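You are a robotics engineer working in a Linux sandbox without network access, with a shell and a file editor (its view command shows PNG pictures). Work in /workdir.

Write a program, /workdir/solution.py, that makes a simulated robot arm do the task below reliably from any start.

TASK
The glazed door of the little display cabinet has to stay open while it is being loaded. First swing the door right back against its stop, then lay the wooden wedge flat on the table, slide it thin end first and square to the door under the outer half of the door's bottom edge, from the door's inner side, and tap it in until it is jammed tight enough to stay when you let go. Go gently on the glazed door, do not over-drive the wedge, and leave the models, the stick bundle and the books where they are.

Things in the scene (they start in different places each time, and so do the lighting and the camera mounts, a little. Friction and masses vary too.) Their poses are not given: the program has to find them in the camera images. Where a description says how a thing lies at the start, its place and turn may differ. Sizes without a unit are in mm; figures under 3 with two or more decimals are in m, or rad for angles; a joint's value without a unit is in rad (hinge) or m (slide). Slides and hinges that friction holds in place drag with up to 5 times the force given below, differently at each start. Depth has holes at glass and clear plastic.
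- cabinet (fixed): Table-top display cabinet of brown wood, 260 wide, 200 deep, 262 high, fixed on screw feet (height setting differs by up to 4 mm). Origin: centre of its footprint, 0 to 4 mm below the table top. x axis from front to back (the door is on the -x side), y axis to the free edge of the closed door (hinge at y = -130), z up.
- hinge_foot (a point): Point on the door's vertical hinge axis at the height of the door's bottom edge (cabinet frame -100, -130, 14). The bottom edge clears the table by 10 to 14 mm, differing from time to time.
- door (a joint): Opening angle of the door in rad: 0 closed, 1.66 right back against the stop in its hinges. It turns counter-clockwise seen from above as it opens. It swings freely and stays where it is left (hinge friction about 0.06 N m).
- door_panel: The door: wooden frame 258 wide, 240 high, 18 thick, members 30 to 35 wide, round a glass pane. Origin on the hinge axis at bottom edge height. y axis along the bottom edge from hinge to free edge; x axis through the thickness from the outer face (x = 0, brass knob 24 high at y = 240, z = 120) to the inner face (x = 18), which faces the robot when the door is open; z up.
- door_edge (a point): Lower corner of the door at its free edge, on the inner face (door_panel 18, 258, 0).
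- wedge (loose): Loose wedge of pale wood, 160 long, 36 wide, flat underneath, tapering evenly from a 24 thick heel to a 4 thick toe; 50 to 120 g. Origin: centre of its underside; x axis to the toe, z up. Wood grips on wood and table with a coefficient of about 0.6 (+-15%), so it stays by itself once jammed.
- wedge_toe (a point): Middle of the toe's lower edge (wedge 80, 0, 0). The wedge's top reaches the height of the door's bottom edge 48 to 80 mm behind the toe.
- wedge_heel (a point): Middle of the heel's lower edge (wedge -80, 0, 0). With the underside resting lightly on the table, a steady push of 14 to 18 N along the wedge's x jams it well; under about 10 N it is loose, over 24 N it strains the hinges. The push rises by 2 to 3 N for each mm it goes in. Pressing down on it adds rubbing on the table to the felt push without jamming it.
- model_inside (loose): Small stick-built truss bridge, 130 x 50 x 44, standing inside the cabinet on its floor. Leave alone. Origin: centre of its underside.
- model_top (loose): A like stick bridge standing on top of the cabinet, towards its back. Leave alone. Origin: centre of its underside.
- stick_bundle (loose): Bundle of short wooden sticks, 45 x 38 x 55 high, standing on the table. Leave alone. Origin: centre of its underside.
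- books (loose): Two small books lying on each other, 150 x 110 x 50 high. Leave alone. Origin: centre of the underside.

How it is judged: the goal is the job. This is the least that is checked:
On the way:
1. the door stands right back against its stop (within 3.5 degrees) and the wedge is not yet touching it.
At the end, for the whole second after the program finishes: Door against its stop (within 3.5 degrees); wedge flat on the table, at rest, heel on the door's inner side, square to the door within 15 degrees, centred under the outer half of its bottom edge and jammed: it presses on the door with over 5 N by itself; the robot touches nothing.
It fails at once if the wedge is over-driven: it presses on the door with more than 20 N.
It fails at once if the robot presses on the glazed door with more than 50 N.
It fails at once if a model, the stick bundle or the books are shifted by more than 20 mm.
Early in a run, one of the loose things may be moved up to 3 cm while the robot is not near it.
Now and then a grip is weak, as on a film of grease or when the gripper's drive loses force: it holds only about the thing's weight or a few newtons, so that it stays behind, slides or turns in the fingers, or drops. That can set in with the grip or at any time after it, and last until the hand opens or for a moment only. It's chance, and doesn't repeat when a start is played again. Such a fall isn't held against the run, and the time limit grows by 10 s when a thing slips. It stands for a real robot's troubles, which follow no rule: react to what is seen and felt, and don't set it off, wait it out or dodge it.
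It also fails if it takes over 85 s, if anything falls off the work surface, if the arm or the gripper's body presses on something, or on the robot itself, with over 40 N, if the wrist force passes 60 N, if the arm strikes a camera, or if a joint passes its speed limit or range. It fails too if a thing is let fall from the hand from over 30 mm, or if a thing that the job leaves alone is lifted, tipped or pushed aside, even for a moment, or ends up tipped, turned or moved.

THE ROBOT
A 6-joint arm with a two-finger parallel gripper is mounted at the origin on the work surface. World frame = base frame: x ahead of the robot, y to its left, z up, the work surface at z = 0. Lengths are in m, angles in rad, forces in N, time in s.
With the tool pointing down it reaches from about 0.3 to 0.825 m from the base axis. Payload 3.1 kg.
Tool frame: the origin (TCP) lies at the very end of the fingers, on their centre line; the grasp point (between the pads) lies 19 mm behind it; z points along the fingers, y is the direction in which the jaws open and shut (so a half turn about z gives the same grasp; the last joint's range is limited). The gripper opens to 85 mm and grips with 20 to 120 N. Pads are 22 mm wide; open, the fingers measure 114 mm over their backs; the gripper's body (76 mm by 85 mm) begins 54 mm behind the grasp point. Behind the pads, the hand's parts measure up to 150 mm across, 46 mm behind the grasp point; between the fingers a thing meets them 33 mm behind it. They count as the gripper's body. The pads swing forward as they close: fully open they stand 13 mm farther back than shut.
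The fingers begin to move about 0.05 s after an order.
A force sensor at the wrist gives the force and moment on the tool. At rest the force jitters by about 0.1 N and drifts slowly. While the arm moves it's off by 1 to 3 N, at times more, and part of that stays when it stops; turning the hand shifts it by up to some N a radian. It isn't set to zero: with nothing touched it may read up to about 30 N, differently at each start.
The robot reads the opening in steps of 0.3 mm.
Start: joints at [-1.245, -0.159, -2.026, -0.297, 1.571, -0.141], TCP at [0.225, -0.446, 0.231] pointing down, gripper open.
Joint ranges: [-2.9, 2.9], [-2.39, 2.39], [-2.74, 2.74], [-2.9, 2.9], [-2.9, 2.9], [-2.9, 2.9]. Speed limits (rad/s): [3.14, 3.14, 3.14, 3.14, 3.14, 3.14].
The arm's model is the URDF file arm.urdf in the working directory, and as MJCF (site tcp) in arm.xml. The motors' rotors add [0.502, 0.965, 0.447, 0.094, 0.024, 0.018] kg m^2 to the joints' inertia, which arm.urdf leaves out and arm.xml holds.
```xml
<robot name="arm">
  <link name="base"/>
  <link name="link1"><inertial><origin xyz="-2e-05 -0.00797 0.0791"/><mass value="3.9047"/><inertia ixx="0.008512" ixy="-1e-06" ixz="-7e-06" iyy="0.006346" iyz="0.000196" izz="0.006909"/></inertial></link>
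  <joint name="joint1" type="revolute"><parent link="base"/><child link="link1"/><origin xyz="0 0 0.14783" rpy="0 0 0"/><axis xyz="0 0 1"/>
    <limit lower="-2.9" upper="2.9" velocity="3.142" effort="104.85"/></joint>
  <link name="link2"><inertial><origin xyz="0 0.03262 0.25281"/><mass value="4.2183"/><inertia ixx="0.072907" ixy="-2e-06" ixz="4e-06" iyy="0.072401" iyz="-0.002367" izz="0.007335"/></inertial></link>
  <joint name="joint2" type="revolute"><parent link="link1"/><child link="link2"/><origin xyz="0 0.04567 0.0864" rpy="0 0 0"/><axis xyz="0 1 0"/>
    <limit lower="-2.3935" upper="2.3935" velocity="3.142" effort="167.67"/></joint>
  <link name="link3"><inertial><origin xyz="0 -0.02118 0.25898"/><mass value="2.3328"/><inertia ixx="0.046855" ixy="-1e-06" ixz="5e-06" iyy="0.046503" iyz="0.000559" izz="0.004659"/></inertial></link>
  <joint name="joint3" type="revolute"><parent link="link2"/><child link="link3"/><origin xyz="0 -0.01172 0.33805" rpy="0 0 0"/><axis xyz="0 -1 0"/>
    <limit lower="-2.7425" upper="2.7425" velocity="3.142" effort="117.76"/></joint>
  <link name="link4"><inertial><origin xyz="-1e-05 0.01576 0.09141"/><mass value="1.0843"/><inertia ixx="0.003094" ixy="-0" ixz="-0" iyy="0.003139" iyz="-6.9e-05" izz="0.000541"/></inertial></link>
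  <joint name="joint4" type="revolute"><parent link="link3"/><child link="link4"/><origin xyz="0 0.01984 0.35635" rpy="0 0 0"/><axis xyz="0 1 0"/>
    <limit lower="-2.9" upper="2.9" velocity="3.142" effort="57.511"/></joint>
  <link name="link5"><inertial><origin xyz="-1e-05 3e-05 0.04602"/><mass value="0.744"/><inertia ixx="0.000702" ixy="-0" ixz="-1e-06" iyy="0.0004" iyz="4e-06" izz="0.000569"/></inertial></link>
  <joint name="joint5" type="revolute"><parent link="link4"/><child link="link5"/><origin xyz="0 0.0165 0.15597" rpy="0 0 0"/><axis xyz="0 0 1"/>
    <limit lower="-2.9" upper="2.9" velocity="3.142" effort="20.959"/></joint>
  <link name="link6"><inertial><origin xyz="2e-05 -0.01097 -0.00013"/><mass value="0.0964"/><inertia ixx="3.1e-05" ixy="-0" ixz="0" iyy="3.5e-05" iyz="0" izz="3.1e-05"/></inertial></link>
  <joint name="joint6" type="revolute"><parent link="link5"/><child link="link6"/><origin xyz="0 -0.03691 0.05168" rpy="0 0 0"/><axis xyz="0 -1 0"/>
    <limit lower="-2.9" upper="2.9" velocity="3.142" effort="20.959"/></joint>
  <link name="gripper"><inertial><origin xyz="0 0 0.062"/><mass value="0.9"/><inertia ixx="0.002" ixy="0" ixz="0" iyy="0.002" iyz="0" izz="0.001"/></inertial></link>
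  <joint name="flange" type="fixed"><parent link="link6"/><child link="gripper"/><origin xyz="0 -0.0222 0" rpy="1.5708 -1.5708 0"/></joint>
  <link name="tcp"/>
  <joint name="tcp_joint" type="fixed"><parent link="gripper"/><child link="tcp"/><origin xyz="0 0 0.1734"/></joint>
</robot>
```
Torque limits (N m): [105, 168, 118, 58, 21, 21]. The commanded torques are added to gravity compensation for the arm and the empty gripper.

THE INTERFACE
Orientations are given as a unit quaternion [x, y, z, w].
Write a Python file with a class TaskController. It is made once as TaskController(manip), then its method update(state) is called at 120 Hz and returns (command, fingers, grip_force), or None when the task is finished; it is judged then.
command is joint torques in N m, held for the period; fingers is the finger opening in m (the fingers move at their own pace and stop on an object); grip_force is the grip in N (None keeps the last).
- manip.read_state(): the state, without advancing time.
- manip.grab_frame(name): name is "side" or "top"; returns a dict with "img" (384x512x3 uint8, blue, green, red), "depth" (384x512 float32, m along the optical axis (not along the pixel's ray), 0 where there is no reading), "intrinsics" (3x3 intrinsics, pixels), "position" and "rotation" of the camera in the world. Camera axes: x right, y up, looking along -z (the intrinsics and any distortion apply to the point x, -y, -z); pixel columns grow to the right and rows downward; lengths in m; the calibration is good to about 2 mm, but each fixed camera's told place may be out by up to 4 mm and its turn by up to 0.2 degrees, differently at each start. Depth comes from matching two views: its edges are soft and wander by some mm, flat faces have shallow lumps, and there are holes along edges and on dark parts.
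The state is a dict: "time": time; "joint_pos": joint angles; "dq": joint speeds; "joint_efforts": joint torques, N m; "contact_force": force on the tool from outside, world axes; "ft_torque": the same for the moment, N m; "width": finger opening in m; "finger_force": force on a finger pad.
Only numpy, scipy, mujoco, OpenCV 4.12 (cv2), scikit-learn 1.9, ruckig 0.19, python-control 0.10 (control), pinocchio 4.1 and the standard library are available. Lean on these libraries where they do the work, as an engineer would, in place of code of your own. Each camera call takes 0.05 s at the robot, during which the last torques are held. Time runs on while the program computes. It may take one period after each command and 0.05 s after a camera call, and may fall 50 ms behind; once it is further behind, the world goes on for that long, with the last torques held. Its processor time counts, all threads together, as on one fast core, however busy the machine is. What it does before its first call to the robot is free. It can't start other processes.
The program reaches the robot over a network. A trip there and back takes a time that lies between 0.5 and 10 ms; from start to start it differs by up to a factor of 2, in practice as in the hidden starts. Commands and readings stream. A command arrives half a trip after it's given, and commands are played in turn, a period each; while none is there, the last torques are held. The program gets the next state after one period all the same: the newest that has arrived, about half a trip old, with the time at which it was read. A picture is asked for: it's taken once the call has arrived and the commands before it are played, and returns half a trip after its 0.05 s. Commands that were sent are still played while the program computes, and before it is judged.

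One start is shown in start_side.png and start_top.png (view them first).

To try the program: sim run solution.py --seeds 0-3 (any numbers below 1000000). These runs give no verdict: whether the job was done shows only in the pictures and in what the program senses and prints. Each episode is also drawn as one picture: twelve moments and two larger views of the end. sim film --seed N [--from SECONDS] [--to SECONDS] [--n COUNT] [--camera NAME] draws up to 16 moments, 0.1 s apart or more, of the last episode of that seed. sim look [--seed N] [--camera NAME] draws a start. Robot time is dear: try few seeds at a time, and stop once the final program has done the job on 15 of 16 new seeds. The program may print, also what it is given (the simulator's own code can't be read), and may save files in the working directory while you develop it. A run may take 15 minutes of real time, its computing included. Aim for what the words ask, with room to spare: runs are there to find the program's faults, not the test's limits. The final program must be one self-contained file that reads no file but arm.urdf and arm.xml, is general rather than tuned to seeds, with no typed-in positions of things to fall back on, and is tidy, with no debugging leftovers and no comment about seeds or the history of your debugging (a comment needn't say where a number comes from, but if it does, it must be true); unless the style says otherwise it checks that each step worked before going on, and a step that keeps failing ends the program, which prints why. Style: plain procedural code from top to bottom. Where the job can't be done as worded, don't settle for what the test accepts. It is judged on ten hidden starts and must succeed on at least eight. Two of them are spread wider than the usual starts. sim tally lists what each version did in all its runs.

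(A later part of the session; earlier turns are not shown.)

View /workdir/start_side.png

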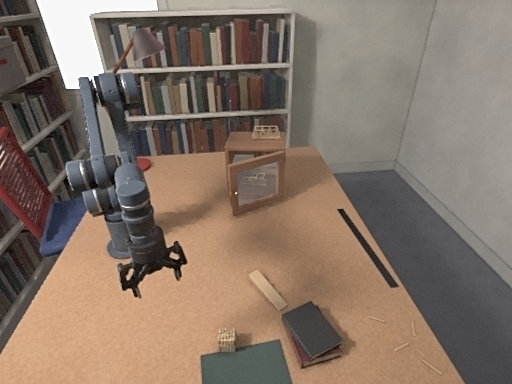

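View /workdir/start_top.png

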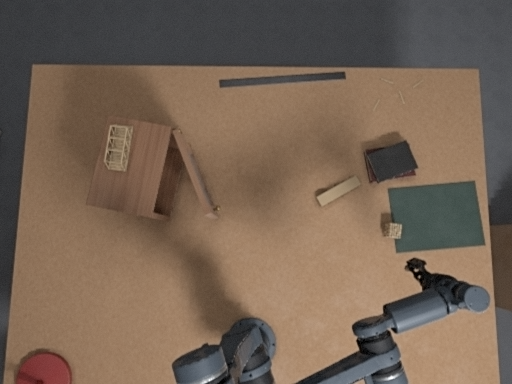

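```bash
cd /workdir; cat > t4.py <<'E'
import pickle,sys,numpy as np
L,S=pickle.load(open(f'data/log_{sys.argv[1]}.pkl','rb'))
a,b=map(float,sys.argv[2:4]);st=int(sys.argv[4])
L=L[(L[:,0]>a)&(L[:,0]<b)];y=S[0]['cabinet'].yaw+1.66-np.pi;f=np.array([np.cos(y),np.sin(y)]);l=np.array([-f[1],f[0]])
F=L[:,9:12]-L[:10,9:12].mean(0);T=L[:,25:28]-L[:10,25:28].mean(0)
for i in range(0,len(L),st):
    if np.linalg.norm(F[i])>float(sys.argv[5]): print('%.2f ref %.2f x %.2f y %.2f z %.2f zr %.2f | Fx %.1f Fy %.1f Fz %.1f eff %.1f | My %.3f Mz %.3f w %.4f'%(L[i,0],(L[i,1:3]-L[0,5:7])@f*1e3,(L[i,5:7]-L[0,5:7])@f*1e3,(L[i,5:7]-L[0,5:7])@l*1e3,L[i,7]*1e3,L[i,3]*1e3,-F[i,:2]@f,F[i,:2]@l,F[i,2],-F[i,:2]@f-.6*F[i,2],T[i,:2]@l,T[i,2],L[i,12]))
E
python3 t4.py 588_139 58 65.6 5 1.5; echo; python3 t4.py 588_139 45.4 46.7 3 0; echo;  python3 t4.py 618_284 30.2 33.3 5 1.5
```

```text
58.47 ref 7.09 x 6.70 y -0.08 z 7.02 zr 7.11 | Fx 2.6 Fy 0.5 Fz 1.9 eff 1.5 | My 0.472 Mz 0.006 w 0.0079
58.51 ref 7.72 x 7.04 y -0.31 z 6.98 zr 7.19 | Fx 5.0 Fy 1.6 Fz 3.4 eff 3.0 | My 0.856 Mz 0.012 w 0.0079
58.55 ref 8.34 x 7.32 y -0.61 z 6.95 zr 7.32 | Fx 7.2 Fy 2.4 Fz 4.8 eff 4.3 | My 1.217 Mz 0.025 w 0.0079
58.59 ref 8.84 x 7.59 y -0.91 z 6.91 zr 7.45 | Fx 9.9 Fy 2.1 Fz 6.2 eff 6.1 | My 1.770 Mz 0.048 w 0.0079
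58.63 ref 8.79 x 7.62 y -0.91 z 6.95 zr 7.45 | Fx 8.5 Fy 1.3 Fz 4.7 eff 5.7 | My 1.478 Mz 0.032 w 0.0079
58.67 ref 8.50 x 7.65 y -0.91 z 6.96 zr 7.41 | Fx 8.7 Fy 0.8 Fz 4.8 eff 5.9 | My 1.499 Mz 0.022 w 0.0079
58.72 ref 7.95 x 7.49 y -0.81 z 6.88 zr 7.35 | Fx 3.0 Fy -0.9 Fz 3.1 eff 1.2 | My 0.507 Mz 0.000 w 0.0079
59.88 ref 7.18 x 7.39 y 0.02 z 7.51 zr 7.03 | Fx 1.1 Fy 0.8 Fz 0.8 eff 0.7 | My 0.111 Mz 0.010 w 0.0079
59.92 ref 7.34 x 7.47 y -0.06 z 7.52 zr 7.06 | Fx 1.9 Fy 1.3 Fz 0.8 eff 1.4 | My 0.385 Mz 0.028 w 0.0079
59.97 ref 7.51 x 7.54 y -0.08 z 7.52 zr 7.09 | Fx 3.8 Fy 1.8 Fz 1.3 eff 3.0 | My 0.638 Mz 0.041 w 0.0079
60.01 ref 7.68 x 7.54 y -0.11 z 7.46 zr 7.14 | Fx 3.9 Fy 2.2 Fz 2.2 eff 2.7 | My 0.689 Mz 0.039 w 0.0079
60.05 ref 7.84 x 7.59 y -0.10 z 7.46 zr 7.22 | Fx 5.2 Fy 2.6 Fz 2.6 eff 3.6 | My 0.868 Mz 0.040 w 0.0079
60.09 ref 8.01 x 7.60 y -0.14 z 7.45 zr 7.32 | Fx 6.4 Fy 3.2 Fz 3.5 eff 4.3 | My 1.098 Mz 0.054 w 0.0079
60.13 ref 8.18 x 7.63 y -0.17 z 7.44 zr 7.44 | Fx 7.3 Fy 3.3 Fz 4.2 eff 4.8 | My 1.264 Mz 0.049 w 0.0079
60.17 ref 8.34 x 7.69 y -0.24 z 7.47 zr 7.57 | Fx 7.9 Fy 3.4 Fz 4.3 eff 5.3 | My 1.373 Mz 0.060 w 0.0079
60.22 ref 8.51 x 7.72 y -0.29 z 7.46 zr 7.71 | Fx 8.6 Fy 2.9 Fz 4.3 eff 6.1 | My 1.492 Mz 0.056 w 0.0079
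60.26 ref 8.68 x 7.78 y -0.38 z 7.47 zr 7.86 | Fx 9.1 Fy 2.7 Fz 4.3 eff 6.5 | My 1.584 Mz 0.056 w 0.0079
60.30 ref 8.84 x 7.83 y -0.46 z 7.48 zr 8.00 | Fx 9.3 Fy 3.1 Fz 4.2 eff 6.8 | My 1.641 Mz 0.060 w 0.0079
60.34 ref 9.01 x 7.87 y -0.57 z 7.48 zr 8.13 | Fx 8.9 Fy 2.7 Fz 3.1 eff 7.1 | My 1.641 Mz 0.071 w 0.0079
60.38 ref 9.18 x 7.94 y -0.75 z 7.52 zr 8.23 | Fx 9.1 Fy 2.4 Fz 2.4 eff 7.7 | My 1.592 Mz 0.068 w 0.0079
60.42 ref 9.34 x 8.01 y -0.95 z 7.56 zr 8.30 | Fx 8.5 Fy 2.0 Fz 1.3 eff 7.7 | My 1.535 Mz 0.068 w 0.0079
60.47 ref 9.51 x 8.04 y -1.03 z 7.57 zr 8.34 | Fx 9.9 Fy 1.8 Fz 1.0 eff 9.3 | My 1.735 Mz 0.068 w 0.0079
60.51 ref 9.68 x 8.08 y -1.10 z 7.57 zr 8.37 | Fx 10.5 Fy 2.0 Fz 0.4 eff 10.3 | My 1.875 Mz 0.079 w 0.0079
60.55 ref 9.81 x 8.16 y -1.21 z 7.51 zr 8.42 | Fx 13.3 Fy 2.9 Fz 4.0 eff 10.9 | My 2.338 Mz 0.104 w 0.0079
60.59 ref 9.81 x 8.19 y -1.24 z 7.54 zr 8.42 | Fx 12.4 Fy 2.3 Fz 2.9 eff 10.7 | My 2.184 Mz 0.095 w 0.0079
60.63 ref 9.81 x 8.19 y -1.22 z 7.55 zr 8.42 | Fx 12.3 Fy 2.0 Fz 2.3 eff 10.9 | My 2.188 Mz 0.087 w 0.0079
60.67 ref 9.79 x 8.20 y -1.23 z 7.55 zr 8.41 | Fx 12.0 Fy 2.5 Fz 2.2 eff 10.7 | My 2.167 Mz 0.089 w 0.0079
60.72 ref 9.63 x 8.18 y -1.23 z 7.54 zr 8.35 | Fx 12.0 Fy 2.1 Fz 2.2 eff 10.7 | My 2.172 Mz 0.089 w 0.0079
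60.76 ref 9.19 x 8.19 y -1.23 z 7.55 zr 8.20 | Fx 12.1 Fy 2.0 Fz 2.3 eff 10.7 | My 2.181 Mz 0.089 w 0.0079
60.80 ref 8.61 x 8.13 y -1.18 z 7.57 zr 7.99 | Fx 8.0 Fy 0.6 Fz 1.2 eff 7.2 | My 1.436 Mz 0.058 w 0.0079
60.84 ref 8.02 x 8.06 y -1.09 z 7.62 zr 7.78 | Fx 4.4 Fy -0.5 Fz 0.4 eff 4.2 | My 0.797 Mz 0.020 w 0.0079
60.88 ref 7.44 x 7.93 y -0.94 z 7.63 zr 7.58 | Fx 2.2 Fy -0.7 Fz 0.2 eff 2.0 | My 0.362 Mz 0.006 w 0.0079
62.30 ref 8.31 x 7.86 y -0.43 z 7.19 zr 6.99 | Fx 0.9 Fy 1.3 Fz 1.5 eff 0.0 | My 0.199 Mz 0.023 w 0.0079
62.34 ref 8.48 x 7.86 y -0.46 z 7.12 zr 7.02 | Fx 1.3 Fy 1.2 Fz 1.1 eff 0.6 | My 0.250 Mz 0.031 w 0.0079
62.38 ref 8.64 x 7.91 y -0.47 z 7.13 zr 7.05 | Fx 2.4 Fy 1.4 Fz 1.2 eff 1.7 | My 0.421 Mz 0.033 w 0.0079
62.42 ref 8.81 x 7.96 y -0.52 z 7.04 zr 7.10 | Fx 3.5 Fy 1.4 Fz 2.4 eff 2.0 | My 0.602 Mz 0.043 w 0.0079
62.47 ref 8.98 x 8.02 y -0.55 z 7.10 zr 7.17 | Fx 4.5 Fy 1.9 Fz 2.3 eff 3.1 | My 0.844 Mz 0.057 w 0.0079
62.51 ref 9.14 x 8.04 y -0.55 z 7.08 zr 7.25 | Fx 5.6 Fy 2.8 Fz 2.8 eff 4.0 | My 1.026 Mz 0.065 w 0.0079
62.55 ref 9.31 x 8.07 y -0.54 z 7.05 zr 7.35 | Fx 7.5 Fy 2.9 Fz 3.7 eff 5.3 | My 1.314 Mz 0.080 w 0.0079
62.59 ref 9.48 x 8.10 y -0.56 z 7.04 zr 7.46 | Fx 8.8 Fy 3.8 Fz 4.3 eff 6.2 | My 1.533 Mz 0.098 w 0.0079
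62.63 ref 9.64 x 8.13 y -0.59 z 7.05 zr 7.60 | Fx 10.2 Fy 4.1 Fz 4.5 eff 7.5 | My 1.791 Mz 0.099 w 0.0079
62.67 ref 9.81 x 8.17 y -0.64 z 7.06 zr 7.76 | Fx 11.2 Fy 4.5 Fz 5.4 eff 8.0 | My 2.000 Mz 0.119 w 0.0079
62.72 ref 9.98 x 8.18 y -0.68 z 7.05 zr 7.93 | Fx 12.6 Fy 5.0 Fz 5.6 eff 9.3 | My 2.285 Mz 0.133 w 0.0079
62.76 ref 10.14 x 8.22 y -0.69 z 7.03 zr 8.10 | Fx 14.8 Fy 5.3 Fz 7.0 eff 10.6 | My 2.603 Mz 0.153 w 0.0079
62.80 ref 10.31 x 8.24 y -0.67 z 7.03 zr 8.26 | Fx 17.0 Fy 5.0 Fz 7.9 eff 12.3 | My 3.055 Mz 0.162 w 0.0079
62.84 ref 10.48 x 8.27 y -0.65 z 7.01 zr 8.43 | Fx 19.7 Fy 4.6 Fz 8.7 eff 14.5 | My 3.471 Mz 0.173 w 0.0079
62.88 ref 10.64 x 8.37 y -0.75 z 7.04 zr 8.60 | Fx 19.3 Fy 3.8 Fz 7.8 eff 14.7 | My 3.462 Mz 0.168 w 0.0079
62.92 ref 10.81 x 8.44 y -0.80 z 7.06 zr 8.76 | Fx 19.8 Fy 4.2 Fz 7.4 eff 15.3 | My 3.554 Mz 0.170 w 0.0079
62.97 ref 10.84 x 8.52 y -0.86 z 7.09 zr 8.80 | Fx 19.3 Fy 3.8 Fz 6.6 eff 15.3 | My 3.413 Mz 0.162 w 0.0079
63.01 ref 10.84 x 8.50 y -0.85 z 7.08 zr 8.80 | Fx 18.9 Fy 3.6 Fz 6.2 eff 15.2 | My 3.406 Mz 0.165 w 0.0079
63.05 ref 10.84 x 8.50 y -0.87 z 7.08 zr 8.80 | Fx 19.0 Fy 3.8 Fz 6.4 eff 15.2 | My 3.402 Mz 0.162 w 0.0079
63.09 ref 10.76 x 8.50 y -0.84 z 7.08 zr 8.76 | Fx 19.1 Fy 3.4 Fz 6.1 eff 15.5 | My 3.399 Mz 0.163 w 0.0079
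63.13 ref 10.44 x 8.51 y -0.85 z 7.08 zr 8.62 | Fx 18.9 Fy 3.5 Fz 6.1 eff 15.2 | My 3.404 Mz 0.156 w 0.0079
63.17 ref 9.91 x 8.50 y -0.86 z 7.09 zr 8.38 | Fx 18.8 Fy 3.4 Fz 6.2 eff 15.1 | My 3.377 Mz 0.158 w 0.0079
63.22 ref 9.34 x 8.41 y -0.80 z 7.07 zr 8.12 | Fx 14.1 Fy 1.7 Fz 3.6 eff 11.9 | My 2.533 Mz 0.117 w 0.0079
63.26 ref 8.77 x 8.38 y -0.76 z 7.16 zr 7.87 | Fx 10.0 Fy 0.1 Fz 0.3 eff 9.8 | My 1.769 Mz 0.076 w 0.0079
63.30 ref 8.20 x 8.34 y -0.67 z 7.24 zr 7.61 | Fx 6.8 Fy -0.6 Fz -0.8 eff 7.2 | My 1.236 Mz 0.048 w 0.0079
63.34 ref 7.64 x 8.25 y -0.45 z 7.25 zr 7.36 | Fx 3.9 Fy -1.0 Fz -1.0 eff 4.5 | My 0.697 Mz 0.021 w 0.0079
63.38 ref 7.14 x 8.13 y -0.29 z 7.40 zr 7.13 | Fx 1.6 Fy -0.7 Fz -1.6 eff 2.6 | My 0.324 Mz 0.012 w 0.0079
63.42 ref 6.89 x 8.11 y -0.19 z 7.51 zr 7.02 | Fx 1.7 Fy -0.7 Fz -0.7 eff 2.1 | My 0.251 Mz 0.007 w 0.0079
63.51 ref 6.84 x 8.07 y -0.18 z 7.49 zr 7.00 | Fx 1.1 Fy -1.0 Fz -0.4 eff 1.3 | My 0.157 Mz 0.008 w 0.0079
64.51 ref 8.58 x 8.09 y -0.00 z 7.66 zr 7.02 | Fx 1.7 Fy 0.7 Fz -0.6 eff 2.1 | My 0.240 Mz 0.016 w 0.0079
64.55 ref 8.74 x 8.20 y -0.04 z 7.58 zr 7.03 | Fx 3.1 Fy 1.4 Fz 1.7 eff 2.0 | My 0.509 Mz 0.042 w 0.0079
64.59 ref 8.91 x 8.20 y -0.09 z 7.49 zr 7.09 | Fx 3.1 Fy 1.6 Fz 1.6 eff 2.1 | My 0.597 Mz 0.050 w 0.0079
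64.63 ref 9.08 x 8.25 y -0.06 z 7.46 zr 7.16 | Fx 4.6 Fy 1.6 Fz 2.3 eff 3.3 | My 0.817 Mz 0.056 w 0.0079
64.67 ref 9.24 x 8.29 y -0.10 z 7.47 zr 7.23 | Fx 6.0 Fy 2.4 Fz 2.4 eff 4.6 | My 1.052 Mz 0.076 w 0.0079
64.72 ref 9.41 x 8.32 y -0.11 z 7.47 zr 7.33 | Fx 7.8 Fy 2.9 Fz 3.1 eff 5.9 | My 1.324 Mz 0.093 w 0.0079
64.76 ref 9.58 x 8.34 y -0.11 z 7.45 zr 7.45 | Fx 9.2 Fy 3.5 Fz 4.0 eff 6.8 | My 1.628 Mz 0.107 w 0.0079
64.80 ref 9.74 x 8.40 y -0.14 z 7.46 zr 7.59 | Fx 10.9 Fy 4.0 Fz 5.0 eff 7.9 | My 1.944 Mz 0.136 w 0.0079
64.84 ref 9.91 x 8.42 y -0.11 z 7.46 zr 7.76 | Fx 13.4 Fy 3.0 Fz 5.9 eff 9.8 | My 2.399 Mz 0.124 w 0.0079
64.88 ref 10.08 x 8.46 y -0.10 z 7.45 zr 7.93 | Fx 15.5 Fy 3.5 Fz 7.1 eff 11.2 | My 2.816 Mz 0.137 w 0.0079
64.92 ref 10.24 x 8.46 y -0.10 z 7.42 zr 8.09 | Fx 17.4 Fy 4.3 Fz 8.3 eff 12.4 | My 3.164 Mz 0.147 w 0.0079
64.97 ref 10.41 x 8.52 y -0.16 z 7.43 zr 8.26 | Fx 18.7 Fy 4.6 Fz 8.8 eff 13.5 | My 3.384 Mz 0.165 w 0.0079
65.01 ref 10.58 x 8.55 y -0.19 z 7.42 zr 8.43 | Fx 21.0 Fy 5.1 Fz 9.2 eff 15.5 | My 3.715 Mz 0.178 w 0.0079
65.05 ref 10.74 x 8.59 y -0.25 z 7.41 zr 8.59 | Fx 21.8 Fy 5.1 Fz 9.1 eff 16.3 | My 3.927 Mz 0.184 w 0.0079
65.09 ref 10.78 x 8.64 y -0.31 z 7.42 zr 8.63 | Fx 20.4 Fy 4.8 Fz 8.1 eff 15.5 | My 3.686 Mz 0.183 w 0.0079
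65.13 ref 10.78 x 8.66 y -0.30 z 7.44 zr 8.63 | Fx 20.4 Fy 4.5 Fz 7.8 eff 15.7 | My 3.705 Mz 0.174 w 0.0079
65.17 ref 10.78 x 8.65 y -0.32 z 7.44 zr 8.63 | Fx 20.3 Fy 4.5 Fz 7.7 eff 15.7 | My 3.707 Mz 0.172 w 0.0079
65.22 ref 10.69 x 8.65 y -0.33 z 7.45 zr 8.59 | Fx 20.5 Fy 4.7 Fz 7.7 eff 15.8 | My 3.708 Mz 0.181 w 0.0079
65.26 ref 10.37 x 8.68 y -0.38 z 7.47 zr 8.46 | Fx 19.1 Fy 3.4 Fz 6.7 eff 15.1 | My 3.449 Mz 0.130 w 0.0079
65.30 ref 9.83 x 8.70 y -0.45 z 7.49 zr 8.24 | Fx 18.0 Fy 3.2 Fz 5.5 eff 14.7 | My 3.281 Mz 0.102 w 0.0079
65.34 ref 9.25 x 8.64 y -0.41 z 7.50 zr 8.01 | Fx 14.3 Fy 1.6 Fz 2.9 eff 12.6 | My 2.543 Mz 0.075 w 0.0079
65.38 ref 8.68 x 8.60 y -0.35 z 7.56 zr 7.77 | Fx 10.2 Fy 0.2 Fz -0.1 eff 10.3 | My 1.823 Mz 0.036 w 0.0079
65.42 ref 8.10 x 8.55 y -0.27 z 7.63 zr 7.54 | Fx 6.6 Fy -1.2 Fz -1.2 eff 7.3 | My 1.206 Mz 0.016 w 0.0079
65.47 ref 7.52 x 8.46 y -0.07 z 7.66 zr 7.30 | Fx 3.9 Fy -1.2 Fz -1.6 eff 4.8 | My 0.727 Mz 0.002 w 0.0079
65.51 ref 7.04 x 8.37 y 0.04 z 7.70 zr 7.11 | Fx 2.1 Fy -1.3 Fz -1.5 eff 2.9 | My 0.374 Mz -0.004 w 0.0079
65.55 ref 6.81 x 8.34 y 0.17 z 7.75 zr 7.01 | Fx 1.1 Fy -0.9 Fz -0.5 eff 1.4 | My 0.245 Mz -0.005 w 0.0079

45.41 ref -0.22 x 0.00 y 0.00 z 27.88 zr 28.00 | Fx 0.1 Fy 0.2 Fz -0.3 eff 0.3 | My -0.002 Mz -0.003 w 0.0346
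45.43 ref -0.22 x -0.03 y -0.02 z 27.85 zr 28.00 | Fx 0.2 Fy -0.2 Fz -0.0 eff 0.2 | My 0.008 Mz -0.005 w 0.0355
45.46 ref -0.22 x -0.02 y -0.04 z 27.87 zr 28.00 | Fx -0.2 Fy -0.3 Fz 0.3 eff -0.4 | My -0.007 Mz 0.008 w 0.0357
45.48 ref -0.22 x 0.05 y -0.03 z 27.93 zr 28.00 | Fx -0.1 Fy -0.0 Fz 0.3 eff -0.2 | My -0.018 Mz 0.007 w 0.0357
45.51 ref -0.22 x 0.07 y -0.04 z 27.97 zr 28.00 | Fx -0.1 Fy 0.1 Fz 0.5 eff -0.4 | My -0.022 Mz 0.004 w 0.0357
45.53 ref -0.22 x -0.07 y -0.06 z 27.83 zr 28.00 | Fx 0.3 Fy -0.6 Fz -0.4 eff 0.6 | My 0.026 Mz -0.001 w 0.0343
45.56 ref -0.22 x -0.14 y -0.03 z 27.75 zr 28.00 | Fx 0.2 Fy -0.1 Fz -0.4 eff 0.4 | My 0.030 Mz 0.014 w 0.0343
45.58 ref -0.22 x 0.00 y -0.08 z 27.92 zr 28.00 | Fx 0.2 Fy 0.1 Fz -0.2 eff 0.3 | My -0.014 Mz -0.003 w 0.0343
45.61 ref -0.22 x 0.07 y -0.11 z 28.00 zr 28.00 | Fx -0.4 Fy 0.1 Fz 0.2 eff -0.5 | My -0.029 Mz -0.002 w 0.0343
45.63 ref -0.22 x 0.01 y -0.11 z 27.93 zr 28.00 | Fx 0.1 Fy -0.2 Fz 0.1 eff 0.0 | My -0.011 Mz -0.004 w 0.0343
45.66 ref -0.22 x -0.11 y -0.05 z 27.79 zr 28.00 | Fx 0.1 Fy 0.1 Fz -0.1 eff 0.1 | My 0.023 Mz 0.009 w 0.0343
45.68 ref -0.22 x -0.06 y -0.04 z 27.84 zr 28.00 | Fx 0.2 Fy 0.1 Fz -0.3 eff 0.4 | My 0.010 Mz 0.003 w 0.0343
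45.71 ref -0.22 x 0.02 y -0.10 z 27.95 zr 28.00 | Fx -0.1 Fy -0.2 Fz 0.5 eff -0.4 | My -0.015 Mz 0.000 w 0.0343
45.73 ref -0.22 x 0.03 y -0.13 z 27.96 zr 28.00 | Fx -0.4 Fy -0.4 Fz 0.2 eff -0.5 | My -0.009 Mz -0.002 w 0.0343
45.76 ref -0.22 x -0.06 y -0.04 z 27.84 zr 28.00 | Fx -0.0 Fy 0.0 Fz -0.1 eff 0.1 | My 0.009 Mz -0.002 w 0.0343
45.78 ref -0.22 x -0.08 y -0.01 z 27.80 zr 28.00 | Fx 0.2 Fy 0.3 Fz 0.0 eff 0.2 | My 0.013 Mz 0.000 w 0.0343
45.81 ref -0.22 x -0.01 y -0.09 z 27.90 zr 28.00 | Fx -0.3 Fy 0.0 Fz -0.0 eff -0.3 | My -0.006 Mz 0.006 w 0.0343
45.83 ref -0.22 x 0.01 y -0.11 z 27.94 zr 28.00 | Fx 0.1 Fy -0.1 Fz 0.2 eff -0.1 | My -0.010 Mz 0.006 w 0.0343
45.86 ref -0.22 x -0.03 y -0.08 z 27.88 zr 27.98 | Fx 0.2 Fy -0.1 Fz -0.1 eff 0.3 | My -0.001 Mz 0.008 w 0.0343
45.88 ref -0.22 x -0.08 y -0.04 z 27.82 zr 27.89 | Fx 0.0 Fy -0.0 Fz -0.1 eff 0.1 | My 0.013 Mz 0.004 w 0.0343
45.91 ref -0.22 x 0.07 y -0.12 z 27.96 zr 27.68 | Fx 0.8 Fy 0.1 Fz -0.5 eff 1.0 | My 0.028 Mz 0.008 w 0.0343
45.93 ref -0.22 x 0.52 y -0.36 z 28.39 zr 27.29 | Fx 0.4 Fy -0.3 Fz 0.0 eff 0.4 | My 0.030 Mz -0.004 w 0.0343
45.96 ref -0.22 x 0.97 y -0.56 z 28.48 zr 26.69 | Fx -0.8 Fy -0.5 Fz 1.8 eff -1.9 | My -0.055 Mz -0.002 w 0.0343
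45.98 ref -0.22 x 0.90 y -0.55 z 27.61 zr 25.91 | Fx -0.7 Fy -0.9 Fz 1.0 eff -1.3 | My -0.061 Mz -0.002 w 0.0343
46.01 ref -0.22 x 0.30 y -0.29 z 26.05 zr 25.01 | Fx 0.1 Fy -0.5 Fz -0.1 eff 0.2 | My 0.011 Mz 0.001 w 0.0343
46.03 ref -0.22 x -0.21 y 0.00 z 24.50 zr 24.03 | Fx 0.9 Fy 0.1 Fz -1.1 eff 1.5 | My 0.054 Mz -0.003 w 0.0343
46.06 ref -0.22 x -0.34 y 0.15 z 23.31 zr 23.03 | Fx 0.4 Fy 0.3 Fz -1.2 eff 1.1 | My 0.026 Mz 0.007 w 0.0343
46.08 ref -0.22 x -0.16 y 0.00 z 22.56 zr 22.03 | Fx 0.6 Fy 0.1 Fz -0.7 eff 1.0 | My 0.018 Mz -0.003 w 0.0343
46.11 ref -0.22 x 0.16 y -0.22 z 21.93 zr 21.03 | Fx 0.2 Fy -0.6 Fz -0.3 eff 0.4 | My -0.006 Mz -0.004 w 0.0343
46.13 ref -0.22 x 0.37 y -0.28 z 21.10 zr 20.03 | Fx -0.2 Fy 0.2 Fz 0.4 eff -0.4 | My -0.013 Mz -0.002 w 0.0343
46.16 ref -0.22 x 0.39 y -0.26 z 20.07 zr 19.03 | Fx 0.2 Fy 0.5 Fz 0.1 eff 0.1 | My 0.001 Mz -0.006 w 0.0343
46.18 ref -0.22 x 0.35 y -0.29 z 19.00 zr 18.03 | Fx 0.5 Fy 0.1 Fz 1.0 eff -0.1 | My -0.001 Mz 0.010 w 0.0343
46.21 ref -0.22 x 0.28 y -0.30 z 18.01 zr 17.03 | Fx 1.8 Fy 0.8 Fz 1.5 eff 0.8 | My 0.069 Mz 0.013 w 0.0343
46.23 ref -0.22 x 0.38 y -0.35 z 17.10 zr 16.03 | Fx 2.3 Fy 1.2 Fz 2.9 eff 0.5 | My 0.061 Mz 0.010 w 0.0343
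46.26 ref -0.22 x 0.53 y -0.43 z 16.21 zr 15.03 | Fx 2.7 Fy 1.6 Fz 3.9 eff 0.3 | My 0.080 Mz 0.041 w 0.0343
46.28 ref -0.22 x 0.68 y -0.55 z 15.37 zr 14.03 | Fx 3.4 Fy 1.2 Fz 4.3 eff 0.8 | My 0.084 Mz 0.042 w 0.0343
46.31 ref -0.22 x 0.83 y -0.64 z 14.52 zr 13.03 | Fx 4.0 Fy 1.0 Fz 5.1 eff 1.0 | My 0.104 Mz 0.046 w 0.0343
46.33 ref -0.22 x 0.89 y -0.68 z 13.55 zr 12.03 | Fx 3.0 Fy 0.9 Fz 4.9 eff 0.1 | My 0.056 Mz 0.049 w 0.0343
46.36 ref -0.22 x 0.86 y -0.71 z 12.50 zr 11.03 | Fx 2.4 Fy 0.6 Fz 5.0 eff -0.6 | My 0.085 Mz -0.027 w 0.0343
46.38 ref -0.22 x 0.75 y -0.67 z 11.38 zr 10.03 | Fx 2.9 Fy 0.8 Fz 4.7 eff 0.1 | My -0.036 Mz 0.041 w 0.0343
46.41 ref -0.22 x 0.54 y -0.77 z 10.24 zr 9.03 | Fx 5.3 Fy 1.3 Fz 6.9 eff 1.2 | My 0.432 Mz 0.071 w 0.0343
46.43 ref 0.20 x 0.56 y -0.99 z 9.62 zr 8.76 | Fx 18.9 Fy 8.5 Fz 34.1 eff -1.5 | My 2.887 Mz 0.024 w 0.0343
46.46 ref 0.82 x 1.70 y -1.43 z 10.41 zr 8.86 | Fx 2.3 Fy -0.2 Fz 8.0 eff -2.5 | My 0.070 Mz 0.063 w 0.0343
46.48 ref 1.45 x 2.50 y -1.55 z 10.56 zr 8.96 | Fx 0.9 Fy 0.0 Fz 6.6 eff -3.1 | My 0.002 Mz 0.031 w 0.0343
46.51 ref 2.07 x 2.39 y -1.45 z 10.02 zr 9.06 | Fx 2.5 Fy 0.2 Fz 5.6 eff -0.9 | My -0.068 Mz 0.014 w 0.0343
46.53 ref 2.70 x 2.41 y -1.56 z 9.72 zr 9.16 | Fx 9.2 Fy 2.8 Fz 14.0 eff 0.9 | My 1.221 Mz 0.077 w 0.0343
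46.56 ref 3.32 x 2.94 y -1.77 z 9.89 zr 9.26 | Fx 4.5 Fy 0.7 Fz 7.6 eff -0.0 | My 0.379 Mz 0.083 w 0.0343
46.58 ref 3.95 x 3.64 y -1.75 z 10.02 zr 9.36 | Fx 3.8 Fy 0.3 Fz 7.5 eff -0.7 | My 0.345 Mz -0.057 w 0.0343
46.61 ref 4.57 x 4.26 y -1.64 z 10.15 zr 9.46 | Fx 4.7 Fy -0.8 Fz 7.5 eff 0.2 | My 0.403 Mz -0.030 w 0.0343
46.63 ref 5.20 x 4.91 y -1.47 z 10.20 zr 9.56 | Fx 4.2 Fy -1.0 Fz 7.3 eff -0.2 | My 0.368 Mz -0.044 w 0.0343
46.66 ref 5.82 x 5.56 y -1.27 z 10.25 zr 9.66 | Fx 4.7 Fy -1.1 Fz 6.9 eff 0.6 | My 0.367 Mz -0.047 w 0.0343
46.68 ref 6.45 x 6.17 y -1.07 z 10.27 zr 9.76 | Fx 5.1 Fy -1.2 Fz 6.7 eff 1.1 | My 0.378 Mz -0.038 w 0.0343

30.50 ref 4.07 x 4.45 y -0.15 z 4.61 zr 4.00 | Fx 3.1 Fy -0.2 Fz 2.2 eff 1.8 | My 0.566 Mz 0.002 w 0.0079
30.54 ref 4.67 x 4.82 y -0.04 z 4.54 zr 4.00 | Fx 6.9 Fy -0.9 Fz 5.6 eff 3.5 | My 1.186 Mz -0.003 w 0.0079
30.58 ref 4.61 x 4.78 y -0.04 z 4.52 zr 4.00 | Fx 5.1 Fy -0.7 Fz 3.4 eff 3.0 | My 0.796 Mz 0.003 w 0.0079
30.62 ref 4.32 x 4.79 y -0.07 z 4.49 zr 4.00 | Fx 5.4 Fy -0.5 Fz 4.1 eff 2.9 | My 0.872 Mz 0.009 w 0.0079
30.67 ref 3.78 x 4.79 y -0.04 z 4.49 zr 4.00 | Fx 5.1 Fy -0.4 Fz 4.5 eff 2.4 | My 0.857 Mz -0.004 w 0.0079
30.71 ref 3.15 x 4.82 y -0.04 z 4.52 zr 4.00 | Fx 5.2 Fy -0.4 Fz 4.2 eff 2.7 | My 0.866 Mz -0.001 w 0.0079
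30.75 ref 2.53 x 4.80 y -0.04 z 4.50 zr 4.00 | Fx 5.4 Fy -0.3 Fz 4.6 eff 2.7 | My 0.890 Mz -0.002 w 0.0079
30.79 ref 1.90 x 4.81 y -0.05 z 4.50 zr 4.00 | Fx 5.3 Fy -0.2 Fz 4.5 eff 2.6 | My 0.893 Mz 0.001 w 0.0079
30.83 ref 1.29 x 4.80 y -0.04 z 4.50 zr 4.00 | Fx 5.1 Fy -0.3 Fz 4.4 eff 2.5 | My 0.882 Mz -0.004 w 0.0079
30.88 ref 0.85 x 4.80 y -0.03 z 4.50 zr 4.00 | Fx 5.2 Fy -0.4 Fz 4.4 eff 2.5 | My 0.886 Mz 0.005 w 0.0079
30.92 ref 0.68 x 4.82 y -0.03 z 4.52 zr 4.00 | Fx 5.2 Fy -0.4 Fz 4.5 eff 2.6 | My 0.886 Mz 0.003 w 0.0079
30.96 ref 0.67 x 4.81 y -0.04 z 4.51 zr 4.00 | Fx 5.3 Fy -0.6 Fz 4.7 eff 2.5 | My 0.886 Mz -0.002 w 0.0079
31.04 ref 0.67 x 4.05 y -0.49 z 3.87 zr 4.00 | Fx -1.1 Fy -0.3 Fz -1.2 eff -0.4 | My -0.192 Mz -0.003 w 0.0079
31.08 ref 0.67 x 3.58 y -0.53 z 3.60 zr 4.00 | Fx -1.4 Fy -0.2 Fz -0.6 eff -1.0 | My -0.210 Mz -0.000 w 0.0079
31.17 ref 0.67 x 2.47 y -0.76 z 2.87 zr 4.00 | Fx -1.3 Fy 0.0 Fz -1.1 eff -0.6 | My -0.206 Mz -0.006 w 0.0079
31.25 ref 0.72 x 1.92 y -0.85 z 3.31 zr 4.00 | Fx -1.5 Fy 0.0 Fz -1.2 eff -0.8 | My -0.207 Mz -0.001 w 0.0079
31.29 ref 0.93 x 1.91 y -0.86 z 3.49 zr 4.00 | Fx -1.1 Fy 0.1 Fz -1.1 eff -0.5 | My -0.203 Mz -0.004 w 0.0079
31.33 ref 1.18 x 1.98 y -0.87 z 3.62 zr 4.00 | Fx -1.5 Fy 0.0 Fz -0.6 eff -1.1 | My -0.213 Mz 0.010 w 0.0079
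31.38 ref 1.43 x 1.99 y -0.84 z 3.66 zr 4.00 | Fx -1.3 Fy -0.1 Fz -1.1 eff -0.7 | My -0.204 Mz -0.003 w 0.0079
31.42 ref 1.68 x 2.04 y -0.84 z 3.71 zr 4.00 | Fx -1.6 Fy -0.1 Fz -0.8 eff -1.2 | My -0.215 Mz -0.011 w 0.0079
31.50 ref 2.18 x 2.02 y -0.86 z 3.68 zr 4.00 | Fx -1.4 Fy 0.0 Fz -0.8 eff -0.9 | My -0.206 Mz -0.007 w 0.0079
31.58 ref 2.68 x 1.99 y -0.85 z 3.67 zr 4.00 | Fx -1.2 Fy -0.1 Fz -1.0 eff -0.6 | My -0.212 Mz -0.003 w 0.0079
31.67 ref 3.18 x 1.99 y -0.85 z 3.66 zr 4.00 | Fx -1.2 Fy -0.2 Fz -1.0 eff -0.6 | My -0.206 Mz -0.003 w 0.0079
31.71 ref 3.43 x 2.02 y -0.85 z 3.70 zr 4.00 | Fx -1.2 Fy -0.1 Fz -0.9 eff -0.6 | My -0.221 Mz -0.010 w 0.0079
31.83 ref 4.18 x 2.01 y -0.84 z 3.69 zr 4.00 | Fx -1.3 Fy -0.0 Fz -0.8 eff -0.9 | My -0.199 Mz -0.003 w 0.0079
31.88 ref 4.43 x 2.00 y -0.85 z 3.68 zr 4.00 | Fx -1.4 Fy -0.1 Fz -0.7 eff -1.0 | My -0.211 Mz -0.001 w 0.0079
31.96 ref 4.93 x 2.19 y -0.80 z 3.77 zr 4.00 | Fx -0.8 Fy 0.1 Fz -1.3 eff -0.1 | My -0.190 Mz -0.004 w 0.0079
32.04 ref 5.43 x 3.97 y -0.47 z 4.99 zr 4.00 | Fx -1.4 Fy 0.5 Fz -0.9 eff -0.8 | My -0.195 Mz 0.001 w 0.0079
32.12 ref 5.93 x 4.73 y -0.17 z 5.45 zr 4.00 | Fx 1.5 Fy -0.2 Fz -1.0 eff 2.1 | My 0.241 Mz -0.000 w 0.0079
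32.17 ref 6.18 x 4.93 y -0.06 z 5.62 zr 4.00 | Fx 4.2 Fy -0.1 Fz -0.1 eff 4.3 | My 0.746 Mz -0.001 w 0.0079
32.21 ref 6.43 x 4.99 y -0.00 z 5.61 zr 4.00 | Fx 4.2 Fy -0.2 Fz -0.6 eff 4.5 | My 0.762 Mz -0.009 w 0.0079
32.25 ref 6.68 x 5.08 y 0.04 z 5.36 zr 4.00 | Fx 5.2 Fy -0.2 Fz -0.2 eff 5.3 | My 0.968 Mz -0.012 w 0.0079
32.29 ref 6.93 x 5.33 y 0.09 z 5.19 zr 4.00 | Fx 11.5 Fy -1.6 Fz 6.8 eff 7.4 | My 2.033 Mz -0.028 w 0.0079
32.33 ref 6.93 x 5.39 y 0.13 z 5.13 zr 4.00 | Fx 12.4 Fy -1.5 Fz 9.5 eff 6.7 | My 2.080 Mz -0.017 w 0.0079
32.38 ref 6.93 x 5.45 y 0.16 z 5.05 zr 4.00 | Fx 19.0 Fy -3.1 Fz 15.9 eff 9.5 | My 3.256 Mz -0.057 w 0.0079
32.42 ref 6.93 x 5.54 y 0.21 z 4.86 zr 4.00 | Fx 17.0 Fy -2.2 Fz 12.8 eff 9.3 | My 2.890 Mz -0.048 w 0.0079
32.46 ref 6.93 x 5.58 y 0.27 z 4.65 zr 4.00 | Fx 20.6 Fy -2.7 Fz 16.9 eff 10.5 | My 3.532 Mz -0.054 w 0.0079
32.50 ref 6.93 x 5.62 y 0.31 z 4.57 zr 4.00 | Fx 17.8 Fy -1.7 Fz 13.4 eff 9.7 | My 3.003 Mz -0.059 w 0.0079
32.54 ref 6.93 x 5.73 y 0.34 z 4.51 zr 4.00 | Fx 23.0 Fy -3.1 Fz 18.5 eff 11.9 | My 3.943 Mz -0.060 w 0.0079
32.58 ref 6.90 x 5.77 y 0.39 z 4.30 zr 4.00 | Fx 19.8 Fy -1.7 Fz 14.6 eff 11.0 | My 3.422 Mz -0.045 w 0.0079
32.62 ref 6.66 x 5.74 y 0.38 z 4.13 zr 4.00 | Fx 17.8 Fy -1.6 Fz 12.4 eff 10.3 | My 3.018 Mz -0.036 w 0.0079
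32.67 ref 6.15 x 5.73 y 0.39 z 4.14 zr 4.00 | Fx 17.1 Fy -1.6 Fz 11.8 eff 10.0 | My 2.969 Mz -0.046 w 0.0079
32.71 ref 5.53 x 5.75 y 0.39 z 4.14 zr 4.00 | Fx 17.6 Fy -1.3 Fz 12.0 eff 10.4 | My 3.021 Mz -0.039 w 0.0079
32.75 ref 4.91 x 5.73 y 0.39 z 4.13 zr 4.00 | Fx 17.4 Fy -1.5 Fz 12.5 eff 9.9 | My 3.031 Mz -0.046 w 0.0079
32.79 ref 4.28 x 5.73 y 0.38 z 4.13 zr 4.00 | Fx 17.7 Fy -1.7 Fz 12.4 eff 10.3 | My 3.002 Mz -0.041 w 0.0079
32.83 ref 3.66 x 5.76 y 0.38 z 4.15 zr 4.00 | Fx 17.5 Fy -1.6 Fz 12.1 eff 10.3 | My 3.011 Mz -0.050 w 0.0079
32.88 ref 3.03 x 5.74 y 0.40 z 4.14 zr 4.00 | Fx 17.5 Fy -1.5 Fz 12.3 eff 10.1 | My 3.017 Mz -0.034 w 0.0079
32.92 ref 2.44 x 5.74 y 0.39 z 4.14 zr 4.00 | Fx 17.6 Fy -1.6 Fz 12.2 eff 10.3 | My 3.019 Mz -0.037 w 0.0079
32.96 ref 2.05 x 5.75 y 0.38 z 4.14 zr 4.00 | Fx 17.4 Fy -1.5 Fz 11.8 eff 10.3 | My 3.010 Mz -0.044 w 0.0079
33.00 ref 1.93 x 5.73 y 0.38 z 4.12 zr 4.00 | Fx 17.5 Fy -1.6 Fz 12.5 eff 10.0 | My 3.018 Mz -0.039 w 0.0079
33.04 ref 1.93 x 5.70 y 0.37 z 4.13 zr 4.00 | Fx 14.2 Fy -0.8 Fz 11.0 eff 7.6 | My 2.419 Mz -0.021 w 0.0079
33.08 ref 1.93 x 5.62 y 0.33 z 4.06 zr 4.00 | Fx 8.1 Fy 0.4 Fz 7.0 eff 3.9 | My 1.393 Mz 0.005 w 0.0079
33.12 ref 1.93 x 5.43 y 0.13 z 3.80 zr 4.00 | Fx 2.2 Fy 1.3 Fz 1.3 eff 1.4 | My 0.343 Mz 0.010 w 0.0079
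33.21 ref 1.93 x 4.84 y -0.28 z 3.37 zr 4.00 | Fx -1.8 Fy 0.2 Fz -0.6 eff -1.4 | My -0.225 Mz -0.008 w 0.0079
33.25 ref 1.93 x 4.21 y -0.32 z 2.96 zr 4.00 | Fx -1.6 Fy 0.3 Fz -0.8 eff -1.1 | My -0.199 Mz -0.000 w 0.0079
```

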